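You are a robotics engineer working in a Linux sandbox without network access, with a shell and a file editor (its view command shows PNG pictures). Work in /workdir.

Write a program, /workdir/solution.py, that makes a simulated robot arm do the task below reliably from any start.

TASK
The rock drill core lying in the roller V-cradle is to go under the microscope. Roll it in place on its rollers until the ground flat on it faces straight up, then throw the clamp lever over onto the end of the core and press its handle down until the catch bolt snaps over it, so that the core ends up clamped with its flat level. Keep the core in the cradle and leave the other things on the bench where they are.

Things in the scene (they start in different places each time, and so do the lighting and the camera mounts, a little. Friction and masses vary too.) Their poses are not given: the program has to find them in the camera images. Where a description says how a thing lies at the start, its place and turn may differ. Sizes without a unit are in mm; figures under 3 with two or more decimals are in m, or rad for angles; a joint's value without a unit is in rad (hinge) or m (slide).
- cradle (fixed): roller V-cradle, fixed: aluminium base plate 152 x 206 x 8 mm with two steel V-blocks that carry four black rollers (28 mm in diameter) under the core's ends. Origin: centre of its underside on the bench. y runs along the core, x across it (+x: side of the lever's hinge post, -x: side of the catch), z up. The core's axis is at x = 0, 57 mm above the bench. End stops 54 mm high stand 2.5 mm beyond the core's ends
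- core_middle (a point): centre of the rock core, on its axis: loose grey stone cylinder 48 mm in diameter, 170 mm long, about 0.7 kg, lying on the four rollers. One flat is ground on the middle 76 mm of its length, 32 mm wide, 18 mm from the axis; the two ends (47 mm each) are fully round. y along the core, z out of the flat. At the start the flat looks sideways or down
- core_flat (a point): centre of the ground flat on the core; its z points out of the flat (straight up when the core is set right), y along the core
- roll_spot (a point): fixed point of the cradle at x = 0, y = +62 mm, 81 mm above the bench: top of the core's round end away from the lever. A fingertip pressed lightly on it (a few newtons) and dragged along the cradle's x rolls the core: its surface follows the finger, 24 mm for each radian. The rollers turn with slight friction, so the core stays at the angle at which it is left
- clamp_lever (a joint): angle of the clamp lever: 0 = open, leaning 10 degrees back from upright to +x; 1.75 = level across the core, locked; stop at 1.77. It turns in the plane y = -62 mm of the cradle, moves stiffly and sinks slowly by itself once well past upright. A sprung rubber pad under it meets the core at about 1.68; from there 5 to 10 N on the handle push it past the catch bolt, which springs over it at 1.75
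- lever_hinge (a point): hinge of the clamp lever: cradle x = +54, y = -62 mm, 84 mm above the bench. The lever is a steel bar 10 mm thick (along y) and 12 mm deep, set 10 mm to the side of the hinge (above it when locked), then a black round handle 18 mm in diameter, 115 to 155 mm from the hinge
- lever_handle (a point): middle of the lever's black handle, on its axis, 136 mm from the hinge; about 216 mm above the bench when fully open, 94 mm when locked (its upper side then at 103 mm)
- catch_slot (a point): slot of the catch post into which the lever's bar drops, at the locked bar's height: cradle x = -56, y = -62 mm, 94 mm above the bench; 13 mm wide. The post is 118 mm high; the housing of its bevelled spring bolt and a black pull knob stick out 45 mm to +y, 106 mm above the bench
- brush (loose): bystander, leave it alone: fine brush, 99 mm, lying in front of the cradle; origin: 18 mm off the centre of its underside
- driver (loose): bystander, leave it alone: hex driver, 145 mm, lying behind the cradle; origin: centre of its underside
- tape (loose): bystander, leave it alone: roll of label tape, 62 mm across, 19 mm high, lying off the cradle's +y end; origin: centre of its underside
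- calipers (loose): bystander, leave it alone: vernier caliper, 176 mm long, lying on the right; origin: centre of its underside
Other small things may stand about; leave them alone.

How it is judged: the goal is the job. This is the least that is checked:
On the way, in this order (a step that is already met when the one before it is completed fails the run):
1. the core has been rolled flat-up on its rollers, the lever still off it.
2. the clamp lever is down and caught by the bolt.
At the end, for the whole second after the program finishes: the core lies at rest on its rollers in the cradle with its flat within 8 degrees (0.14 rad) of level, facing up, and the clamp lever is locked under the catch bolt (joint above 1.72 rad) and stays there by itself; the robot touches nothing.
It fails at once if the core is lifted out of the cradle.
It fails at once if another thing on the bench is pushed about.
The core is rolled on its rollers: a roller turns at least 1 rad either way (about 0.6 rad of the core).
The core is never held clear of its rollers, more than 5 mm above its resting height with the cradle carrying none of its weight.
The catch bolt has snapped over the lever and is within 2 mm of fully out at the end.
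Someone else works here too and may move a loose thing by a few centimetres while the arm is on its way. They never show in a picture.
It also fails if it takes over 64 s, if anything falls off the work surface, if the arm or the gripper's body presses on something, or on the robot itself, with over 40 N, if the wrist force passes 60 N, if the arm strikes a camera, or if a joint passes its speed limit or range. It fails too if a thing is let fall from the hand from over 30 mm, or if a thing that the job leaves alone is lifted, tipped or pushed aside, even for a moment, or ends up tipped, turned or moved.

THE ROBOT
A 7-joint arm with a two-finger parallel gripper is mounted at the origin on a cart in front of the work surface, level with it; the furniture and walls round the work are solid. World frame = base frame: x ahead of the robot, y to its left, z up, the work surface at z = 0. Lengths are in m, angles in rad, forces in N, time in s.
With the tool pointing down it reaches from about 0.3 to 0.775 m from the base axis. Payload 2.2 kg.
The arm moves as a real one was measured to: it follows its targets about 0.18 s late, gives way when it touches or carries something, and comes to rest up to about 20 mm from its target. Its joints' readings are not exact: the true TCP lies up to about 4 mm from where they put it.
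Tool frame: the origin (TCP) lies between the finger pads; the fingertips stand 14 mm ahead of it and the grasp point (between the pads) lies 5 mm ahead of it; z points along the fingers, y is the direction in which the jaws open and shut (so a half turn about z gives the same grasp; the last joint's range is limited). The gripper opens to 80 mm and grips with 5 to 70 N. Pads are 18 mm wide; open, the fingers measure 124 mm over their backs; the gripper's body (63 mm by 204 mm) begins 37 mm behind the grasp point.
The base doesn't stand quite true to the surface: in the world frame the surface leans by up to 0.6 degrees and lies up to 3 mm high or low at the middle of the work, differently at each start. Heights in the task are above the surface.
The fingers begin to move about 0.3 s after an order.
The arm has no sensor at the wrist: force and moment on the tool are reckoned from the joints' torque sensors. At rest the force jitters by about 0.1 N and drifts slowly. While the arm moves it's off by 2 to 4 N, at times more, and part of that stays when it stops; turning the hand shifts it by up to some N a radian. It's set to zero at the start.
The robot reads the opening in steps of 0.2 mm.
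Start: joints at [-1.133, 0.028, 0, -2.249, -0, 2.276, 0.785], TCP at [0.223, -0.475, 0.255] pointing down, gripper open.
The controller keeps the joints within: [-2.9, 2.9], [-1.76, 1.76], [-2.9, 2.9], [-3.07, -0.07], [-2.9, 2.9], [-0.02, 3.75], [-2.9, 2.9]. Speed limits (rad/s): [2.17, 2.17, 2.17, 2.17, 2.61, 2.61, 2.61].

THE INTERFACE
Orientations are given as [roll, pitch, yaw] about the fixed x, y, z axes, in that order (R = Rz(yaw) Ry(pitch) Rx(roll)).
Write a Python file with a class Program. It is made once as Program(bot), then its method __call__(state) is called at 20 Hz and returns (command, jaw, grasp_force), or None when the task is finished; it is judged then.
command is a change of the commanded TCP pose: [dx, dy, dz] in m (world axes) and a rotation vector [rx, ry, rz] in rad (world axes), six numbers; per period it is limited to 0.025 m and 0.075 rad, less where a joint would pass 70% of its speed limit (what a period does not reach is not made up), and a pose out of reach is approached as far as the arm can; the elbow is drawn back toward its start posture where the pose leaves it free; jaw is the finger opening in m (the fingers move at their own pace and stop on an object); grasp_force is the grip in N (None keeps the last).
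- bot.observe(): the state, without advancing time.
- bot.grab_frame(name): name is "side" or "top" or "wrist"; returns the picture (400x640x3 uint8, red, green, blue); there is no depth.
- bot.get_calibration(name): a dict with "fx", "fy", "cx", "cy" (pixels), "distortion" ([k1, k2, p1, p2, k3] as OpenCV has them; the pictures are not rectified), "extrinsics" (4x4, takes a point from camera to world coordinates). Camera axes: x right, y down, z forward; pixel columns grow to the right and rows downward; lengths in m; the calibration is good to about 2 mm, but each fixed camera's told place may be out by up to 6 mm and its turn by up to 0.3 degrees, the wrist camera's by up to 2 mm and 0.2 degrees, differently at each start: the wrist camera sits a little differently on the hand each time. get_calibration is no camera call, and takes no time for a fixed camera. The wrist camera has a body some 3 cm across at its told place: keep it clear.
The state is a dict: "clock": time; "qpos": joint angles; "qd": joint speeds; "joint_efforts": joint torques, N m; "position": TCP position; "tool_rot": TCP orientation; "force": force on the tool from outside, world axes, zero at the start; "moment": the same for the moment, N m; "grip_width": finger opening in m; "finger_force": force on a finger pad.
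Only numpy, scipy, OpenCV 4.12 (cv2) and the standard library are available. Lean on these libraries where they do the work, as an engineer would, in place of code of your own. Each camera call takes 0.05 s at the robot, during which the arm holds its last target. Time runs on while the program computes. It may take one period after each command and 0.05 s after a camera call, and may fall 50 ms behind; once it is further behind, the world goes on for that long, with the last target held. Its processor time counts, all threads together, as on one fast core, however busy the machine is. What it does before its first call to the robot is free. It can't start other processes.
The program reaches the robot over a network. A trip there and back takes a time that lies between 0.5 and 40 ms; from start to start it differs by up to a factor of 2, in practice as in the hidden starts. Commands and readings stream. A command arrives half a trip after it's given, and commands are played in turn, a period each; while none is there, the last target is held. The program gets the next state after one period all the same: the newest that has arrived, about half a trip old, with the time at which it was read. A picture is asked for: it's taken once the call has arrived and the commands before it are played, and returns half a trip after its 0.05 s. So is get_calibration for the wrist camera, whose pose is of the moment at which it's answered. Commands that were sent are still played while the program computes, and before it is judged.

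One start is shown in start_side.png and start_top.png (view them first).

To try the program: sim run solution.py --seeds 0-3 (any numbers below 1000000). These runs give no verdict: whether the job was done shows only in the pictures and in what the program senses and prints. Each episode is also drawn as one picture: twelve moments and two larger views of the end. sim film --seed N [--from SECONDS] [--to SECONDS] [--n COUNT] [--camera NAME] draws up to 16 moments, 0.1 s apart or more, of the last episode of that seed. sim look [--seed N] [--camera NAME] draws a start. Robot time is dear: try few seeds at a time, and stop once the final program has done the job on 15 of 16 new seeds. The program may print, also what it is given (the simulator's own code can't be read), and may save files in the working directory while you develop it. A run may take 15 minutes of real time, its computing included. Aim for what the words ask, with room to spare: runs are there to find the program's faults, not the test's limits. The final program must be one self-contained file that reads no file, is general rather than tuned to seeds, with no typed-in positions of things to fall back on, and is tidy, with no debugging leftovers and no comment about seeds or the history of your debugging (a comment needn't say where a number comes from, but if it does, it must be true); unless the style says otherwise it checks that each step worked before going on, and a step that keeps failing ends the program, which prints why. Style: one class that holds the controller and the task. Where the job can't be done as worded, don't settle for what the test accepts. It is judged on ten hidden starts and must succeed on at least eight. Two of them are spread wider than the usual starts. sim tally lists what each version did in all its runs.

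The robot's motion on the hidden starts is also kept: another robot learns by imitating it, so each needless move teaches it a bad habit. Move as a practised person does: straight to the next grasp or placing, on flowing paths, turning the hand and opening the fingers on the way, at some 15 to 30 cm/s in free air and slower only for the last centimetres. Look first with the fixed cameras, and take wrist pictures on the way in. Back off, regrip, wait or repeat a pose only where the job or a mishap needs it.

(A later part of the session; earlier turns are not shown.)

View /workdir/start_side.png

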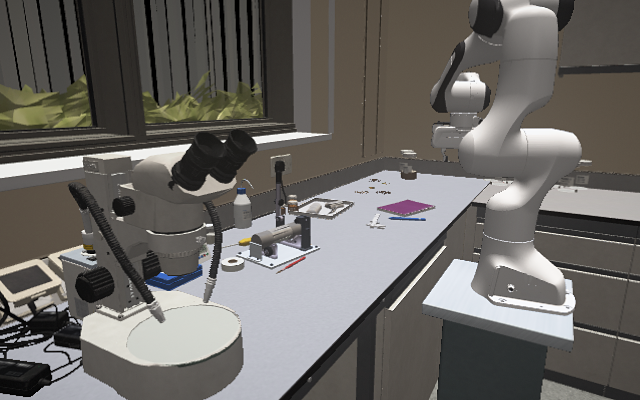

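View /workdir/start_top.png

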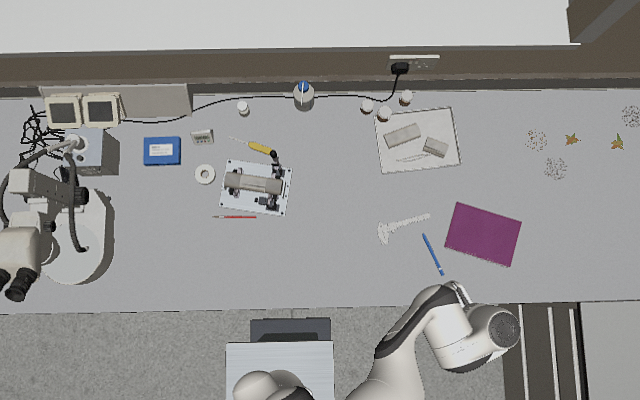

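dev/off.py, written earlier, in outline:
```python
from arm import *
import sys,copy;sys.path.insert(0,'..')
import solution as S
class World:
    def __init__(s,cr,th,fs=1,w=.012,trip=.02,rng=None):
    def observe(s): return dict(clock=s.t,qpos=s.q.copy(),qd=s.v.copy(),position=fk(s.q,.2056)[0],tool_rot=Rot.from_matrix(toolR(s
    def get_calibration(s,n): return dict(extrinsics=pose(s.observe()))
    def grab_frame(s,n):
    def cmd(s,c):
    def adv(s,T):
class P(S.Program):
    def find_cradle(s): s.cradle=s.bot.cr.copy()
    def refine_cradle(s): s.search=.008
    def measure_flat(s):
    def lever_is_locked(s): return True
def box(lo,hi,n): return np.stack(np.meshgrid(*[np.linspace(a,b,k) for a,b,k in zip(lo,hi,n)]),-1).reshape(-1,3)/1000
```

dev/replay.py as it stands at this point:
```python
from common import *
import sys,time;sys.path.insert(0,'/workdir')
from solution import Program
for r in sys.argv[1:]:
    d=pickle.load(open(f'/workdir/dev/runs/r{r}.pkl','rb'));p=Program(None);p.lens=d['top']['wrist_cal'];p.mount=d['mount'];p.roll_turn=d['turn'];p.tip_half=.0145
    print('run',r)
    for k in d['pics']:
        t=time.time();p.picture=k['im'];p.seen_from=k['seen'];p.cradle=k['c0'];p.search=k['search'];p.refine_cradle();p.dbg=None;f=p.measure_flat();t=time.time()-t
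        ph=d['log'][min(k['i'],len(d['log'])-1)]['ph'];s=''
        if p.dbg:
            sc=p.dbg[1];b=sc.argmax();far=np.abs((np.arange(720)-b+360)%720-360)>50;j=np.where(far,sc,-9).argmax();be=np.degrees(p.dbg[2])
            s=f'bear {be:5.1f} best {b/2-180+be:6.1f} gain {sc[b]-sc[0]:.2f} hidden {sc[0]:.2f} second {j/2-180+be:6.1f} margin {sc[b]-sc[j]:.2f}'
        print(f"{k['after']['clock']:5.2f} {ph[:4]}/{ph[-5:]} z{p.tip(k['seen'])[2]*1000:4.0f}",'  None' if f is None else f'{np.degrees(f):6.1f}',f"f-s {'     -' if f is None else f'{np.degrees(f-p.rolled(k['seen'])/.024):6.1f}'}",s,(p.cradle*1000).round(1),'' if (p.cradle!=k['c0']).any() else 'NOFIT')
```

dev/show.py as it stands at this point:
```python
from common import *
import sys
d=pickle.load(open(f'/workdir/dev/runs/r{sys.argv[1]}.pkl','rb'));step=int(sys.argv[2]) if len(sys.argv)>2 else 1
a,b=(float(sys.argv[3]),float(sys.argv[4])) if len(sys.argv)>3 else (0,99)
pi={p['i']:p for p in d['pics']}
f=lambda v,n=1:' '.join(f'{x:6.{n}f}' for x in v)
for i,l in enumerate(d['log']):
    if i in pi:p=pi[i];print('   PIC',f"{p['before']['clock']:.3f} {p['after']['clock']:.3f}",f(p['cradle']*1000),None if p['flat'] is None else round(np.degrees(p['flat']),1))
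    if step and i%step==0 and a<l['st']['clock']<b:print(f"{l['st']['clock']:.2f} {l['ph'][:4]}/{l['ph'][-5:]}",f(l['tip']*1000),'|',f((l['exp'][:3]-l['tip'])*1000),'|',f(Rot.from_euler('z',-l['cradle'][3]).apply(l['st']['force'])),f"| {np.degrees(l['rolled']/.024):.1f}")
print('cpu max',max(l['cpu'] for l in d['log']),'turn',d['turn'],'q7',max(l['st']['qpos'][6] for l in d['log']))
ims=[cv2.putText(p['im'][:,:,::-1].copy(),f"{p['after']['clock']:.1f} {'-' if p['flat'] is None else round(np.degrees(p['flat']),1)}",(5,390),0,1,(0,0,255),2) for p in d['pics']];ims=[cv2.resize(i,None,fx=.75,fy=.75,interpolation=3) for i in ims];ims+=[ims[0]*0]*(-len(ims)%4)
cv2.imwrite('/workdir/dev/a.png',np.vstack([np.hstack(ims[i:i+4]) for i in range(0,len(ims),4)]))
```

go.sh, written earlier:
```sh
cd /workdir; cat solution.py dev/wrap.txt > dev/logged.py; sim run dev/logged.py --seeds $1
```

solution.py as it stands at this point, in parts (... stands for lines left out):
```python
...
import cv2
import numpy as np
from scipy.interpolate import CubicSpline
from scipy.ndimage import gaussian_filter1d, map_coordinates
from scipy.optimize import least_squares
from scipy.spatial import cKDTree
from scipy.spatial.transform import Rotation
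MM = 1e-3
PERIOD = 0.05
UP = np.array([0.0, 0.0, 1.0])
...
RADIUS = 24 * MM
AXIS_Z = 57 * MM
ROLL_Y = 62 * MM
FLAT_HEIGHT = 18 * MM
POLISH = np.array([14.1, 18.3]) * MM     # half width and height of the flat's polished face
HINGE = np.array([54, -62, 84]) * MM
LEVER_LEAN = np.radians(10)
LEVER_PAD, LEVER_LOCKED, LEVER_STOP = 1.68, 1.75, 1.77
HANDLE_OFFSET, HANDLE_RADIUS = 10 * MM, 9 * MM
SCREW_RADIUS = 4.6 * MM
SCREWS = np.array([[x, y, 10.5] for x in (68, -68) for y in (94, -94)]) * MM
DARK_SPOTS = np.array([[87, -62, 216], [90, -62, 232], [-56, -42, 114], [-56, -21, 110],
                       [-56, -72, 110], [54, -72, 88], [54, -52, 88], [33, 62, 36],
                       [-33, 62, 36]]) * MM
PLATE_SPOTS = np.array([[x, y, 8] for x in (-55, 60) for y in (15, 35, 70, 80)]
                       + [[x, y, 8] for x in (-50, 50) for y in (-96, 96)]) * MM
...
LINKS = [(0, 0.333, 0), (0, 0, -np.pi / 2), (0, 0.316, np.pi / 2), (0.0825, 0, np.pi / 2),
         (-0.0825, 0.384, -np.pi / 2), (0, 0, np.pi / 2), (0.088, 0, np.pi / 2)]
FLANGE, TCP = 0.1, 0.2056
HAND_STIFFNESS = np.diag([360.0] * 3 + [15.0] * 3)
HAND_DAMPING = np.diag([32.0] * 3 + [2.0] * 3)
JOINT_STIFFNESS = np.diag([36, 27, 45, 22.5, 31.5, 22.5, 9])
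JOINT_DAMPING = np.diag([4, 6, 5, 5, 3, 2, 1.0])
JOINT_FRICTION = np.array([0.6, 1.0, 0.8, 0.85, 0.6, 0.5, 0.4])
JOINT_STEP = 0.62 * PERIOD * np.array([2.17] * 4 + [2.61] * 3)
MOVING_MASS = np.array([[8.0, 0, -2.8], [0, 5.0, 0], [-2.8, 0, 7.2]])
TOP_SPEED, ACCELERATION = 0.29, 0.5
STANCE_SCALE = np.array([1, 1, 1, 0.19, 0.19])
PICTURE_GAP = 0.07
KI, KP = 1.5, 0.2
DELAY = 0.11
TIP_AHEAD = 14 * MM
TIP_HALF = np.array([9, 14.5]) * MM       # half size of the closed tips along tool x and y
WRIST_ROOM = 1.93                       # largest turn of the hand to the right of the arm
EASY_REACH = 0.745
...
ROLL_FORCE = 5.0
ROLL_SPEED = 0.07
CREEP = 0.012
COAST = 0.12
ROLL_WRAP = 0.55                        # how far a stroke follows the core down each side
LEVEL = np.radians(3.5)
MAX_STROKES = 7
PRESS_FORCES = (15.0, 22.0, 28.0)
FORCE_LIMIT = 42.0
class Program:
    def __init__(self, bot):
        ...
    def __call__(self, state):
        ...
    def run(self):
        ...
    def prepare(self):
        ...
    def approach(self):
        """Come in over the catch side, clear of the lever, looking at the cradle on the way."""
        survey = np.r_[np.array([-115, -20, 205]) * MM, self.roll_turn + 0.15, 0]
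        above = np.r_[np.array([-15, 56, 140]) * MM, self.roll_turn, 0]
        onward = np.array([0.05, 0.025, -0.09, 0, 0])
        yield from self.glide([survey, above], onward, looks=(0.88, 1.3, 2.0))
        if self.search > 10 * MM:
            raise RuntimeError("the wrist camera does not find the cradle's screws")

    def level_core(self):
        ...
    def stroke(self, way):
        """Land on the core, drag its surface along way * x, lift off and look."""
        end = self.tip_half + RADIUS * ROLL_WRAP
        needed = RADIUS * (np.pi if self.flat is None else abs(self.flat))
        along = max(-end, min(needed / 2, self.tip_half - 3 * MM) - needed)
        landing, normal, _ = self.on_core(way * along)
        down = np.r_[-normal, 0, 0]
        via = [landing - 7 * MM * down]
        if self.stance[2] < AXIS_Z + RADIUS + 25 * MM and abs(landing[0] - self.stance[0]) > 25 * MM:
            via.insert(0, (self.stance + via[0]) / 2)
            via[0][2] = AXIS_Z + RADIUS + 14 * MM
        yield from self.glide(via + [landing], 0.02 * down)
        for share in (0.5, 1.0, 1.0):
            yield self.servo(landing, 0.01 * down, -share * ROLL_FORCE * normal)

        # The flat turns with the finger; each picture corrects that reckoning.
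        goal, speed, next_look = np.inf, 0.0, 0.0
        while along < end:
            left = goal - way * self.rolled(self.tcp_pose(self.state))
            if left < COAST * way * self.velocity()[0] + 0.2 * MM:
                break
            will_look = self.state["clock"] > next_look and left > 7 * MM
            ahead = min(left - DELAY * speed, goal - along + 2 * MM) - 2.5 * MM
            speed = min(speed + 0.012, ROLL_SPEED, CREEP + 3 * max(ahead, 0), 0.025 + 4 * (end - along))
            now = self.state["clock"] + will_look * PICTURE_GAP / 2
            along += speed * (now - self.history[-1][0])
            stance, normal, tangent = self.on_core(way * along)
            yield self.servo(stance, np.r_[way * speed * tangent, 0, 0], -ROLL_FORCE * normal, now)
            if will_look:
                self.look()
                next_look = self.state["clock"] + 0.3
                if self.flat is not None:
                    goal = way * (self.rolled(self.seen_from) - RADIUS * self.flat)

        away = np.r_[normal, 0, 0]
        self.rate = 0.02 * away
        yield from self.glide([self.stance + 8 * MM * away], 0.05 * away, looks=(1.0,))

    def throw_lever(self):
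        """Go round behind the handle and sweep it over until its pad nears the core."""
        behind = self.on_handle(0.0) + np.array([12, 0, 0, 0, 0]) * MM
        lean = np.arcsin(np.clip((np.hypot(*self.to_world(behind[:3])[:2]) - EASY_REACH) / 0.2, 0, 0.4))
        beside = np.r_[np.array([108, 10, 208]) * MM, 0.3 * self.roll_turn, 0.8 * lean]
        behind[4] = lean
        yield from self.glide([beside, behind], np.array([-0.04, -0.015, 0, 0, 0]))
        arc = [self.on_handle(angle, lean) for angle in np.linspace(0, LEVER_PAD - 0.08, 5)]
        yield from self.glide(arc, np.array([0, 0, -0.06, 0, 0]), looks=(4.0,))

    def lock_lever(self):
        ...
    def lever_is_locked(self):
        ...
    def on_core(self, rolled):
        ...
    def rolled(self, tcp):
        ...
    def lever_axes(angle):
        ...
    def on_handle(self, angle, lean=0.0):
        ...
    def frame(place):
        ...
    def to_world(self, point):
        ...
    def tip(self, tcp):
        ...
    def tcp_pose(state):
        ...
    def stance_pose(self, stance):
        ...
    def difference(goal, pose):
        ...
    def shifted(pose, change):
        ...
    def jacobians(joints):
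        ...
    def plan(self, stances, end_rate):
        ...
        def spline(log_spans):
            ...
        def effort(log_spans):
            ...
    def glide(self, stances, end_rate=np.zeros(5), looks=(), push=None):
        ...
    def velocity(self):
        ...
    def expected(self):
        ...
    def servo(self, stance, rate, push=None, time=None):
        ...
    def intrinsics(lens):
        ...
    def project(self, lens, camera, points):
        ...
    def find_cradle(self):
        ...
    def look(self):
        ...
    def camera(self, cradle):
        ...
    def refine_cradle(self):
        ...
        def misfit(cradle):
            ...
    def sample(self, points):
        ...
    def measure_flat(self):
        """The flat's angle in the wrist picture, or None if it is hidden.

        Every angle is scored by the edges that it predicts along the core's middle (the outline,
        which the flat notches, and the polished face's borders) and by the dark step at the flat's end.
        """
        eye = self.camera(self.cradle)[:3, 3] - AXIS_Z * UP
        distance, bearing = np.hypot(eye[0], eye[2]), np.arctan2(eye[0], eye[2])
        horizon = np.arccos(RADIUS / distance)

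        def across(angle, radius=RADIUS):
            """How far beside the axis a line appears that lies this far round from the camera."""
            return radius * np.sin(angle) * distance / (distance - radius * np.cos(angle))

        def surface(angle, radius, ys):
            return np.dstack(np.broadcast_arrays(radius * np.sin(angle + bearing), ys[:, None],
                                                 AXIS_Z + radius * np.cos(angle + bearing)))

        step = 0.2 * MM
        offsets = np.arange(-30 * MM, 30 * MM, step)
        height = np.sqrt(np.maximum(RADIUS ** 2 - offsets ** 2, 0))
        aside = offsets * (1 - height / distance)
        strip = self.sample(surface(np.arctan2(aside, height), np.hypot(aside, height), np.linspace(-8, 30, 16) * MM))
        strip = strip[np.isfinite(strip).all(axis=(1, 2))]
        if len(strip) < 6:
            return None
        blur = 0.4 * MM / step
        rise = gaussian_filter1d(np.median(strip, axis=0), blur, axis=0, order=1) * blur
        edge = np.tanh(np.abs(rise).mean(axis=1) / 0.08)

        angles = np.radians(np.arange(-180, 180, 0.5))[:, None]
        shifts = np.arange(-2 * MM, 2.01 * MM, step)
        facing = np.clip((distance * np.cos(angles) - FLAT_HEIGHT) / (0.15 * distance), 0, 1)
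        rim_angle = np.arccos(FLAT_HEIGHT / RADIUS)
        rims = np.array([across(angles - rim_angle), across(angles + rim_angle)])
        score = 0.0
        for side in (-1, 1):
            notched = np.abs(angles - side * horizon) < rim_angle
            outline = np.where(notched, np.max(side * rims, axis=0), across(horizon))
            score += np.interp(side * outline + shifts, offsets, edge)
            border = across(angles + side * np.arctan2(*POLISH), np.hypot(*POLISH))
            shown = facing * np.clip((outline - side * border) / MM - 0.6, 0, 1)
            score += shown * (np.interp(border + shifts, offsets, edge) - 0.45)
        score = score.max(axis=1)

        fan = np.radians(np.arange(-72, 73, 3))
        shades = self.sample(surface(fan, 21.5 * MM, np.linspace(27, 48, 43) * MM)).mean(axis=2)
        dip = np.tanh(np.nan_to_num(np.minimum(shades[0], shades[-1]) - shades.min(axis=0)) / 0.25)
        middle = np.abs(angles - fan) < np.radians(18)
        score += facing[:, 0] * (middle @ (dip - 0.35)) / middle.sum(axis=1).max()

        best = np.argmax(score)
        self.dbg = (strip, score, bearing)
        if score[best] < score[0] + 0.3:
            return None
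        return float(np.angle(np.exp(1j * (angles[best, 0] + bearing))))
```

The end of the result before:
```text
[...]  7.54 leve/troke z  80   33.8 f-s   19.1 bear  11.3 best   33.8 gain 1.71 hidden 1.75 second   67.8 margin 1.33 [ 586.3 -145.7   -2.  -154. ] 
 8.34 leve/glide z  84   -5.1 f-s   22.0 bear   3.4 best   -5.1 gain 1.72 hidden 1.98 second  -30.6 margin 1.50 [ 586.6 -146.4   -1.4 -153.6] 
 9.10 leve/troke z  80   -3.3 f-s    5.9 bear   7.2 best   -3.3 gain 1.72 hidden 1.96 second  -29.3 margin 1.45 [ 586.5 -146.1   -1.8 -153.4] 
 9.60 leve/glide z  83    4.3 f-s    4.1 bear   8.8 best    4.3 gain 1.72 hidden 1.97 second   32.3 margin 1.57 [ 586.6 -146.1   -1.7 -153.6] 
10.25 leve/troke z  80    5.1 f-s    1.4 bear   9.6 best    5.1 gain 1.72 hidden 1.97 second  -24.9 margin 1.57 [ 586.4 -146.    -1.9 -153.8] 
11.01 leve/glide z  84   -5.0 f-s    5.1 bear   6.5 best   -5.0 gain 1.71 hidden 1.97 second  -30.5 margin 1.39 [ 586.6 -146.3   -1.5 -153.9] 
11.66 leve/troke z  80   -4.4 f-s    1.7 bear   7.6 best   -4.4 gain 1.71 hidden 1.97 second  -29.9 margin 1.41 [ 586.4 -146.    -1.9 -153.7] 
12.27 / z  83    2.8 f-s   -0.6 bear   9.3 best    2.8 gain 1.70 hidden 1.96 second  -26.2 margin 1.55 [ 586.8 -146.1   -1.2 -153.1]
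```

```bash
cd /workdir; python - <<'E'
s=open('solution.py').read()
s=s.replace('''        horizon = np.arccos(RADIUS / distance)
''','''        if bearing < POST_BEARING:
            return None
        horizon = np.arccos(RADIUS / distance)
''')
s=s.replace("SCREW_RADIUS =","POST_BEARING = np.radians(-21)          # from further round, the catch post hides the core's outline\nSCREW_RADIUS =")
s=s.replace('''        goal, speed, next_look = np.inf, 0.0, 0.0
''','''        goal, speed, next_look, look_at = np.inf, 0.0, 0.0, 0.0
''')
s=s.replace('''            will_look = self.state["clock"] > next_look and left > 7 * MM
''','''            will_look = self.state["clock"] > next_look or left < look_at
''')
s=s.replace('''                next_look = self.state["clock"] + 0.3
                if self.flat is not None:
                    goal = way * (self.rolled(self.seen_from) - RADIUS * self.flat)
''','''                next_look, look_at = self.state["clock"] + 0.3, -np.inf
                if self.flat is not None:
                    goal = way * (self.rolled(self.seen_from) - RADIUS * self.flat)
                    next_look = np.inf
                    look_at = 11 * MM if RADIUS * abs(self.flat) > 14 * MM else -np.inf
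''')
s=s.replace('''        yield from self.glide([survey, above], onward, looks=(0.88, 1.3, 2.0))
''','''        yield from self.glide([survey, above], onward, looks=(0.88, 1.25))
        from_the_side = self.flat
        self.look()
        if self.flat is None:
            self.flat = from_the_side
''')
s=s.replace('''        yield from self.glide([beside, behind], np''','''        rise = np.r_[self.stance[0] / 2 + 20 * MM, 64 * MM, 160 * MM, 0.75 * self.roll_turn, 0.3 * lean]
        yield from self.glide([rise, beside, behind], np''').replace("np.array([108, 10, 208]) * MM, 0.3 *","np.array([108, 12, 214]) * MM, 0.25 *")
open('solution.py','w').write(s)
E
cd dev; sed -i 's/w=.012/w=.0145/' off.py; cat > mc.py <<'E'
from off import *
rng=np.random.default_rng(int(sys.argv[1]))
for cr in ([.63,-.25,0,.5],[.63,-.25,0,-.5],[.48,.18,0,-.55],[.48,.18,0,.5],[.65,.15,0,.4],[.65,.15,0,-.5],[.45,-.25,0,-.5],[.45,-.25,0,.5],[.55,0,0,0],[.55,.08,0,-.3]):
    th=rng.uniform(.75,3.14)*rng.choice([-1,1]);print(round(np.degrees(th)),end=' ');run(cr,th,fs=rng.uniform(.7,1.4),trip=rng.choice([0,.01,.04]),rng=rng)
E
python mc.py 0; sh go.sh 4-5; python replay.py 1 2; python show.py 2 0 >/dev/null; cp a.png b.png; python show.py 1 2 2.5 99
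```

View /workdir/dev/a.png

View /workdir/dev/b.png

```text
130 seed 4: ran (12.24 s)
  peaks (forces smoothed over 0.04 s; joint_speed as a share of its limit): {'wrist_N': 26.19, 'joint_speed': 0.41}
  printed:
    Flat at -0.0 deg after 1 stroke(s).
    saved 1
seed 5: ran (12.09 s)
  peaks (forces smoothed over 0.04 s; joint_speed as a share of its limit): {'wrist_N': 29.87, 'joint_speed': 0.41}
  printed:
    Flat at 0.9 deg after 2 stroke(s).
    Stopped: the hand presses on something too hard
    saved 2
seed 4 drawn, picture: /workdir/pics/film_5_4.png
seed 5 drawn, picture: /workdir/pics/film_5_5.png
2 run
run 1
 1.96 appr/glide z 227   None f-s      -  [590.5 -54.9  -3.3 199.5] 
 2.42 appr/glide z 192  -63.9 f-s   34.8 bear -15.4 best  -63.9 gain 1.29 hidden 1.73 second   11.6 margin 0.52 [589.6 -52.3  -0.8 199.2] 
 2.97 leve/glide z 147  -65.1 f-s  -20.4 bear  -0.1 best  -65.1 gain 1.66 hidden 0.76 second  -26.6 margin 0.67 [588.1 -49.4  -0.3 196.6] 
 3.83 leve/troke z  81  -62.9 f-s  -29.5 bear   1.6 best  -62.9 gain 0.99 hidden 0.75 second  -89.4 margin 0.35 [587.3 -47.3   0.1 197.7] 
 4.38 leve/troke z  82  -22.2 f-s  -30.3 bear  10.3 best  -22.2 gain 1.50 hidden 1.38 second   96.3 margin 1.02 [587.3 -47.2   0.  197.5] 
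 4.98 thro/glide z  84   -0.0 f-s  -31.9 bear  14.5 best   -0.0 gain 1.70 hidden 1.86 second  -25.5 margin 1.58 [587.3 -47.1   0.7 197.2] 
 8.63 thro/glide z 186    1.5 f-s  100.3 bear   8.5 best    1.5 gain 1.61 hidden 1.82 second  -30.0 margin 1.42 [591.7 -53.4  -0.3 191.2] 
10.94 / z 153    1.8 f-s  100.6 bear   8.3 best    1.8 gain 1.61 hidden 1.46 second  -98.2 margin 1.18 [591.6 -52.5  -0.6 191.9] 
run 2
 1.66 appr/glide z 225   None f-s      -  [458.  -83.9  -5.  239.6] 
 2.07 appr/glide z 193  -83.1 f-s   15.7 bear -16.6 best  -83.1 gain 1.46 hidden 0.99 second -119.1 margin 0.49 [457.4 -81.1  -2.9 241.6] 
 2.62 leve/glide z 144   None f-s      - bear  -0.5 best   33.5 gain 0.15 hidden 2.00 second  -83.0 margin 0.11 [456.5 -77.4  -1.9 243.2] 
 3.58 leve/troke z  77   None f-s      - bear  -2.3 best  -77.3 gain 0.22 hidden 2.00 second   21.2 margin 0.16 [456.5 -74.9  -1.5 247.2] 
 4.03 leve/troke z  81  -57.0 f-s  -30.5 bear   4.0 best  -57.0 gain 1.43 hidden 1.09 second  -96.5 margin 0.51 [456.6 -75.   -1.5 247.2] 
 4.38 leve/glide z  83  -49.5 f-s  -71.6 bear  13.0 best  -49.5 gain 1.68 hidden 1.03 second  -11.5 margin 0.76 [456.6 -74.7  -1.1 246.6] 
 5.23 leve/troke z  81  -49.1 f-s  -28.8 bear   4.4 best  -49.1 gain 1.84 hidden 1.22 second   24.9 margin 1.14 [456.2 -74.9  -1.6 246.6] 
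 5.74 leve/troke z  81  -23.7 f-s  -30.7 bear  10.8 best  -23.7 gain 1.45 hidden 1.96 second   16.3 margin 1.06 [456.5 -74.9  -1.6 246.3] 
 6.29 thro/glide z  83    0.9 f-s  -31.9 bear  14.9 best    0.9 gain 1.70 hidden 1.98 second   41.4 margin 1.36 [456.4 -74.8  -1.5 246.2] 
 9.94 thro/glide z 184   15.8 f-s  114.6 bear   9.3 best   15.8 gain 1.62 hidden 0.41 second  -81.7 margin 0.65 [456.4 -74.8  -1.5 246.2] NOFIT
   PIC 1.908 1.958  590.5  -54.9   -3.3  199.5 None
   PIC 2.358 2.417  589.6  -52.3   -0.8  199.2 -63.9
2.57 appr/glide  -55.4   22.3  172.8 |   -2.8    3.8    5.9 |    1.6    1.5   -0.4 | -98.8
2.67 appr/glide  -42.2   36.1  165.9 |   -2.5    0.2    4.0 |   -0.0    1.3    1.3 | -98.8
2.77 appr/glide  -31.3   45.7  159.3 |   -1.6   -1.1    1.4 |   -0.2    2.9    1.3 | -79.2
2.87 appr/glide  -22.9   51.3  151.8 |   -0.7   -0.3   -0.2 |    1.4    2.0    2.1 | -55.0
   PIC 2.917 2.967  588.1  -49.4   -0.3  196.6 -65.1
3.02 leve/glide  -13.5   52.3  137.9 |   -1.0    4.2   -0.3 |    0.5    0.6    2.1 | -32.2
3.12 leve/glide  -11.3   54.4  128.3 |   -0.5    4.4   -0.9 |    0.3    0.7    2.8 | -26.9
3.22 leve/glide  -11.3   58.1  116.3 |   -0.6    2.2   -0.2 |    2.4    1.1    2.3 | -27.0
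3.32 leve/glide  -12.9   61.9  103.9 |   -0.6   -0.6    1.2 |    3.0    1.6    3.7 | -30.7
3.42 leve/glide  -14.6   64.1   93.2 |   -0.6   -2.2    1.9 |    3.9    0.8    2.1 | -35.0
3.52 leve/glide  -15.3   64.1   85.3 |   -0.8   -2.1    1.7 |    4.5    1.3    2.0 | -36.5
3.62 leve/troke  -14.8   63.6   81.5 |   -1.0   -1.6    0.4 |   -0.3    2.9   10.3 | -35.3
3.72 leve/troke  -14.4   63.6   81.9 |   -1.4   -1.6   -1.0 |    2.3    2.6    7.2 | -34.3
   PIC 3.767 3.825  587.3  -47.3    0.1  197.7 -62.9
3.88 leve/troke  -13.8   61.4   81.4 |   -0.6    0.6   -0.4 |    1.4    3.0    8.5 | -33.0
3.98 leve/troke  -13.6   61.5   81.5 |    2.1    0.5   -0.5 |   -0.0    2.3    8.6 | -32.4
4.08 leve/troke  -10.3   61.5   82.0 |    3.9    0.5   -1.0 |   -0.5    2.0    6.5 | -24.6
4.17 leve/troke   -3.8   61.6   81.8 |    3.1    0.4   -0.8 |   -1.5    1.1   10.5 | -9.1
4.28 leve/troke    1.5   61.7   81.9 |    2.1    0.3   -0.9 |   -0.6    0.3    9.0 | 3.6
   PIC 4.325 4.375  587.3  -47.2    0.0  197.5 -22.2
4.42 leve/troke    6.5   61.6   82.1 |    1.4    0.4   -1.1 |   -0.0    0.4    7.5 | 15.6
4.53 leve/troke    9.1   61.7   81.9 |    0.7    0.3   -0.9 |    0.2    0.2    7.5 | 21.6
4.62 leve/troke   10.5   61.7   81.7 |    0.6    0.3   -0.7 |    0.1    0.6    7.2 | 25.0
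4.72 leve/glide   11.6   61.7   81.6 |    0.7    0.3   -0.6 |    0.0    0.8    6.9 | 27.6
4.83 leve/glide   12.9   61.8   81.6 |    0.1    0.2    0.6 |    1.0   -0.4    4.6 | 30.7
   PIC 4.925 4.983  587.3  -47.1    0.7  197.2 -0.0
4.98 thro/glide   13.6   62.4   86.1 |   -0.6   -0.4    2.7 |    2.1    1.1   -0.9 | 32.4
5.08 thro/glide   14.0   62.2   91.6 |   -1.1   -0.0    2.1 |    2.5    2.3   -1.9 | 33.4
5.18 thro/glide   14.1   61.9   98.8 |   -1.3    0.9    2.0 |    2.5    2.3   -2.0 | 33.7
5.28 thro/glide   14.6   62.0  108.6 |   -1.7    1.7    1.0 |    2.2    0.6    0.2 | 34.8
5.38 thro/glide   15.1   62.4  119.5 |   -1.6    2.2    0.1 |    1.7    1.9   -1.2 | 36.1
5.48 thro/glide   16.3   62.9  130.6 |   -1.2    2.3   -0.2 |    2.5    1.5   -0.8 | 38.9
5.58 thro/glide   18.9   63.4  141.7 |   -0.9    2.1   -0.2 |    2.1    1.1   -1.9 | 45.2
5.68 thro/glide   23.3   63.5  152.5 |   -1.0    1.4    0.0 |    1.3    1.5   -1.6 | 56.1
5.78 thro/glide   29.7   62.9  162.8 |   -1.1    0.5    0.2 |    1.2    1.6   -2.5 | 74.0
5.88 thro/glide   37.8   61.2  172.7 |   -1.0   -0.4   -0.1 |    1.1    0.3   -0.3 | 98.8
5.98 thro/glide   47.6   58.2  181.5 |   -1.0   -1.2   -0.0 |    1.5   -0.0   -0.8 | 98.8
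6.08 thro/glide   58.4   53.7  189.0 |   -1.1   -1.6    0.2 |    2.7   -0.3   -1.9 | 98.8
6.18 thro/glide   69.8   47.7  195.6 |   -1.2   -1.7    0.6 |    2.8   -1.2   -1.1 | 98.8
6.28 thro/glide   81.2   40.6  201.3 |   -1.3   -1.8    0.8 |    2.6   -1.0    0.6 | 98.8
6.38 thro/glide   92.1   32.5  206.3 |   -1.4   -1.9    0.9 |    1.7   -2.9    1.5 | 98.8
6.48 thro/glide  102.0   23.4  210.5 |   -1.5   -2.2    0.8 |    3.5   -0.9   -0.4 | 98.8
6.58 thro/glide  110.4   13.3  213.7 |   -1.6   -2.6    0.6 |    3.2    0.0    1.2 | 98.8
6.68 thro/glide  116.9    2.2  215.9 |   -1.6   -3.0    0.4 |    5.5   -1.6    0.3 | 98.8
6.78 thro/glide  121.7   -9.6  217.4 |   -1.6   -3.1    0.3 |    6.4   -1.3    1.0 | 98.8
6.88 thro/glide  124.8  -21.4  218.2 |   -1.6   -3.0    0.1 |    7.1   -1.7   -0.3 | 98.8
6.98 thro/glide  126.2  -32.7  218.5 |   -1.6   -2.9    0.0 |    7.2   -2.5   -0.7 | 98.8
7.08 thro/glide  126.1  -43.1  218.4 |   -1.4   -2.4   -0.0 |    6.5   -1.8    0.7 | 98.8
7.18 thro/glide  124.5  -52.0  218.0 |   -1.0   -1.5   -0.0 |    8.4   -1.6    0.1 | 98.8
7.28 thro/glide  122.0  -58.7  217.8 |   -1.0   -0.6   -0.1 |    9.0   -1.3    0.5 | 98.8
7.38 thro/glide  118.1  -62.3  217.5 |   -0.7    0.2    0.1 |    9.6   -1.0    0.2 | 98.8
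7.48 thro/glide  112.2  -62.7  217.4 |   -0.6    0.4   -0.0 |    8.8   -1.8   -0.7 | 98.8
7.58 thro/glide  103.2  -61.9  218.3 |   -0.4   -0.0   -0.3 |    8.2   -1.3   -2.0 | 98.8
7.68 thro/glide   92.2  -61.5  221.6 |   -0.9   -0.2   -1.4 |    8.1   -2.1   -3.1 | 98.8
7.78 thro/glide   79.1  -61.5  225.4 |   -1.2   -0.3   -2.1 |    9.9   -1.4   -3.3 | 98.8
7.88 thro/glide   64.1  -61.7  227.9 |   -1.2   -0.2   -2.2 |   11.3   -1.1   -1.8 | 98.8
7.98 thro/glide   47.8  -62.0  228.2 |   -1.0   -0.0   -1.7 |    9.5   -0.2   -0.5 | 98.8
8.08 thro/glide   30.7  -62.4  225.7 |   -0.8    0.3   -0.9 |    9.3   -0.2   -0.6 | 77.2
8.18 thro/glide   13.5  -62.8  220.8 |   -0.4    0.8   -0.3 |    9.2   -0.6   -0.2 | 32.3
8.28 thro/glide   -3.4  -63.2  214.2 |   -0.1    1.2   -0.2 |    8.5   -0.0    0.9 | -8.1
8.38 thro/glide  -19.5  -63.4  205.8 |    0.2    1.4   -0.5 |    8.2   -0.6    0.8 | -46.6
8.48 thro/glide  -34.4  -63.4  195.9 |    0.5    1.4   -0.9 |    7.6   -0.5    0.9 | -90.6
   PIC 8.583 8.633  591.7  -53.4   -0.3  191.2 1.5
8.63 thro/glide  -56.6  -56.6  179.4 |    3.7   -5.4   -2.1 |    7.5   -3.2    1.1 | -98.8
8.73 thro/glide  -67.7  -56.6  166.4 |    4.2   -5.4   -1.3 |    6.5   -2.4   -0.2 | -98.8
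8.83 thro/glide  -75.4  -59.5  155.4 |    3.5   -2.6   -2.4 |    5.5   -3.8    0.6 | -98.8
8.93 thro/glide  -80.0  -63.7  144.4 |    1.8    1.7   -2.6 |    5.5   -3.6    1.8 | -98.8
9.03 thro/glide  -82.5  -66.0  133.5 |    0.5    4.0   -1.3 |    5.8   -2.9    0.8 | -98.8
9.13 lock/glide  -84.1  -66.2  124.7 |    0.7    4.2    0.1 |    3.3   -2.3    4.0 | -98.8
9.23 lock/glide  -84.9  -65.4  117.9 |    1.0    3.4    0.5 |    7.2   -2.0    4.0 | -98.8
9.33 lock/glide  -87.4  -64.3  108.0 |    1.9    2.3    3.3 |    7.1   -3.6    4.3 | -98.8
9.43 lock/glide  -88.0  -64.6  100.2 |    0.6    2.6    4.7 |   -7.7    5.0   40.1 | -98.8
9.53 lock/lever  -88.2  -64.2  100.8 |   -0.7    2.2   -0.3 |    3.5   -1.5   21.6 | -98.8
9.63 lock/lever  -88.2  -64.2  100.8 |   -1.2    2.2   -1.5 |    2.4   -2.1   22.2 | -98.8
9.73 lock/lever  -88.2  -64.2  100.7 |   -1.2    2.2   -1.5 |    2.7   -2.3   22.4 | -98.8
9.83 lock/lever  -88.2  -64.2  100.7 |   -1.2    2.2   -1.5 |    2.8   -2.4   22.5 | -98.8
9.93 lock/glide  -88.2  -64.2  100.7 |   -1.2    2.2   -1.5 |    2.7   -2.5   22.9 | -98.8
10.03 lock/glide  -88.1  -64.3  102.0 |   -1.8    2.3   -0.9 |    7.1   -3.1    3.1 | -98.8
10.13 lock/glide  -88.2  -64.1  106.4 |   -2.4    2.1   -0.0 |    6.3   -2.6    0.7 | -98.8
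10.23 lock/glide  -89.0  -62.9  113.1 |   -1.3    0.9    0.7 |    5.3   -1.5   -0.3 | -98.8
10.33 lock/glide  -87.0  -61.0  120.6 |   -0.4   -1.0    1.3 |    3.6   -1.9    0.2 | -98.8
10.43 lock/glide  -81.9  -59.0  128.3 |   -0.2   -3.0    1.7 |    2.7   -2.2    0.4 | -98.8
10.53 lock/glide  -75.2  -58.1  135.7 |    0.0   -3.9    1.8 |    3.9   -1.1    0.5 | -98.8
10.63 lock/glide  -68.8  -58.3  142.8 |    0.8   -3.7    1.3 |    4.4   -1.2   -0.3 | -98.8
10.73 lock/glide  -62.8  -59.3  148.5 |    1.5   -2.7    0.8 |    4.3   -0.8   -0.7 | -98.8
10.83 lock/glide  -58.4  -60.5  152.0 |    1.9   -1.5    0.8 |    4.4   -1.2   -0.5 | -98.8
   PIC 10.883 10.942  591.6  -52.5   -0.6  191.9 1.8
cpu max 0.032442534999999995 turn -1.5707963267948966 q7 2.3132359456322114
Traceback (most recent call last):
  File "/workdir/dev/mc.py", line 4, in <module>
    th=rng.uniform(.75,3.14)*rng.choice([-1,1]);print(round(np.degrees(th)),end=' ');run(cr,th,fs=rng.uniform(.7,1.4),trip=rng.choice([0,.01,.04]),rng=rng)
                                                                                     ~~~^^^^^^^^^^^^^^^^^^^^^^^^^^^^^^^^^^^^^^^^^^^^^^^^^^^^^^^^^^^^^^^^^^^
  File "/workdir/dev/off.py", line 41, in run
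    while (r:=p(w.observe())) is not None:
              ~^^^^^^^^^^^^^
  File "/workdir/dev/../solution.py", line 85, in __call__
    return next(self.job), 0.0, 30.0
           ~~~~^^^^^^^^^^
  File "/workdir/dev/../solution.py", line 96, in run
    yield from self.approach()
  File "/workdir/dev/../solution.py", line 123, in approach
    yield from self.glide([survey, above], onward, looks=(0.88, 1.25))
  File "/workdir/dev/../solution.py", line 338, in glide
    self.look()
    ~~~~~~~~~^^
  File "/workdir/dev/../solution.py", line 439, in look
    self.picture = self.bot.grab_frame("wrist")
                   ~~~~~~~~~~~~~~~~~~~^^^^^^^^^
  File "/workdir/dev/off.py", line 13, in grab_frame
    s.adv(s.trip);s.pth=s.th;s.adv(.05)
    ~~~~~^^^^^^^^
  File "/workdir/dev/off.py", line 29, in adv
    s.log.append((s.t,c,s.F[:3,:3].T@toolR(s.q),s.q.copy(),s.v.copy(),np.linalg.norm(s.fc),s.th,np.linalg.norm(J[:3]@s.v)))
                      ^
UnboundLocalError: cannot access local variable 'c' where it is not associated with a value
```

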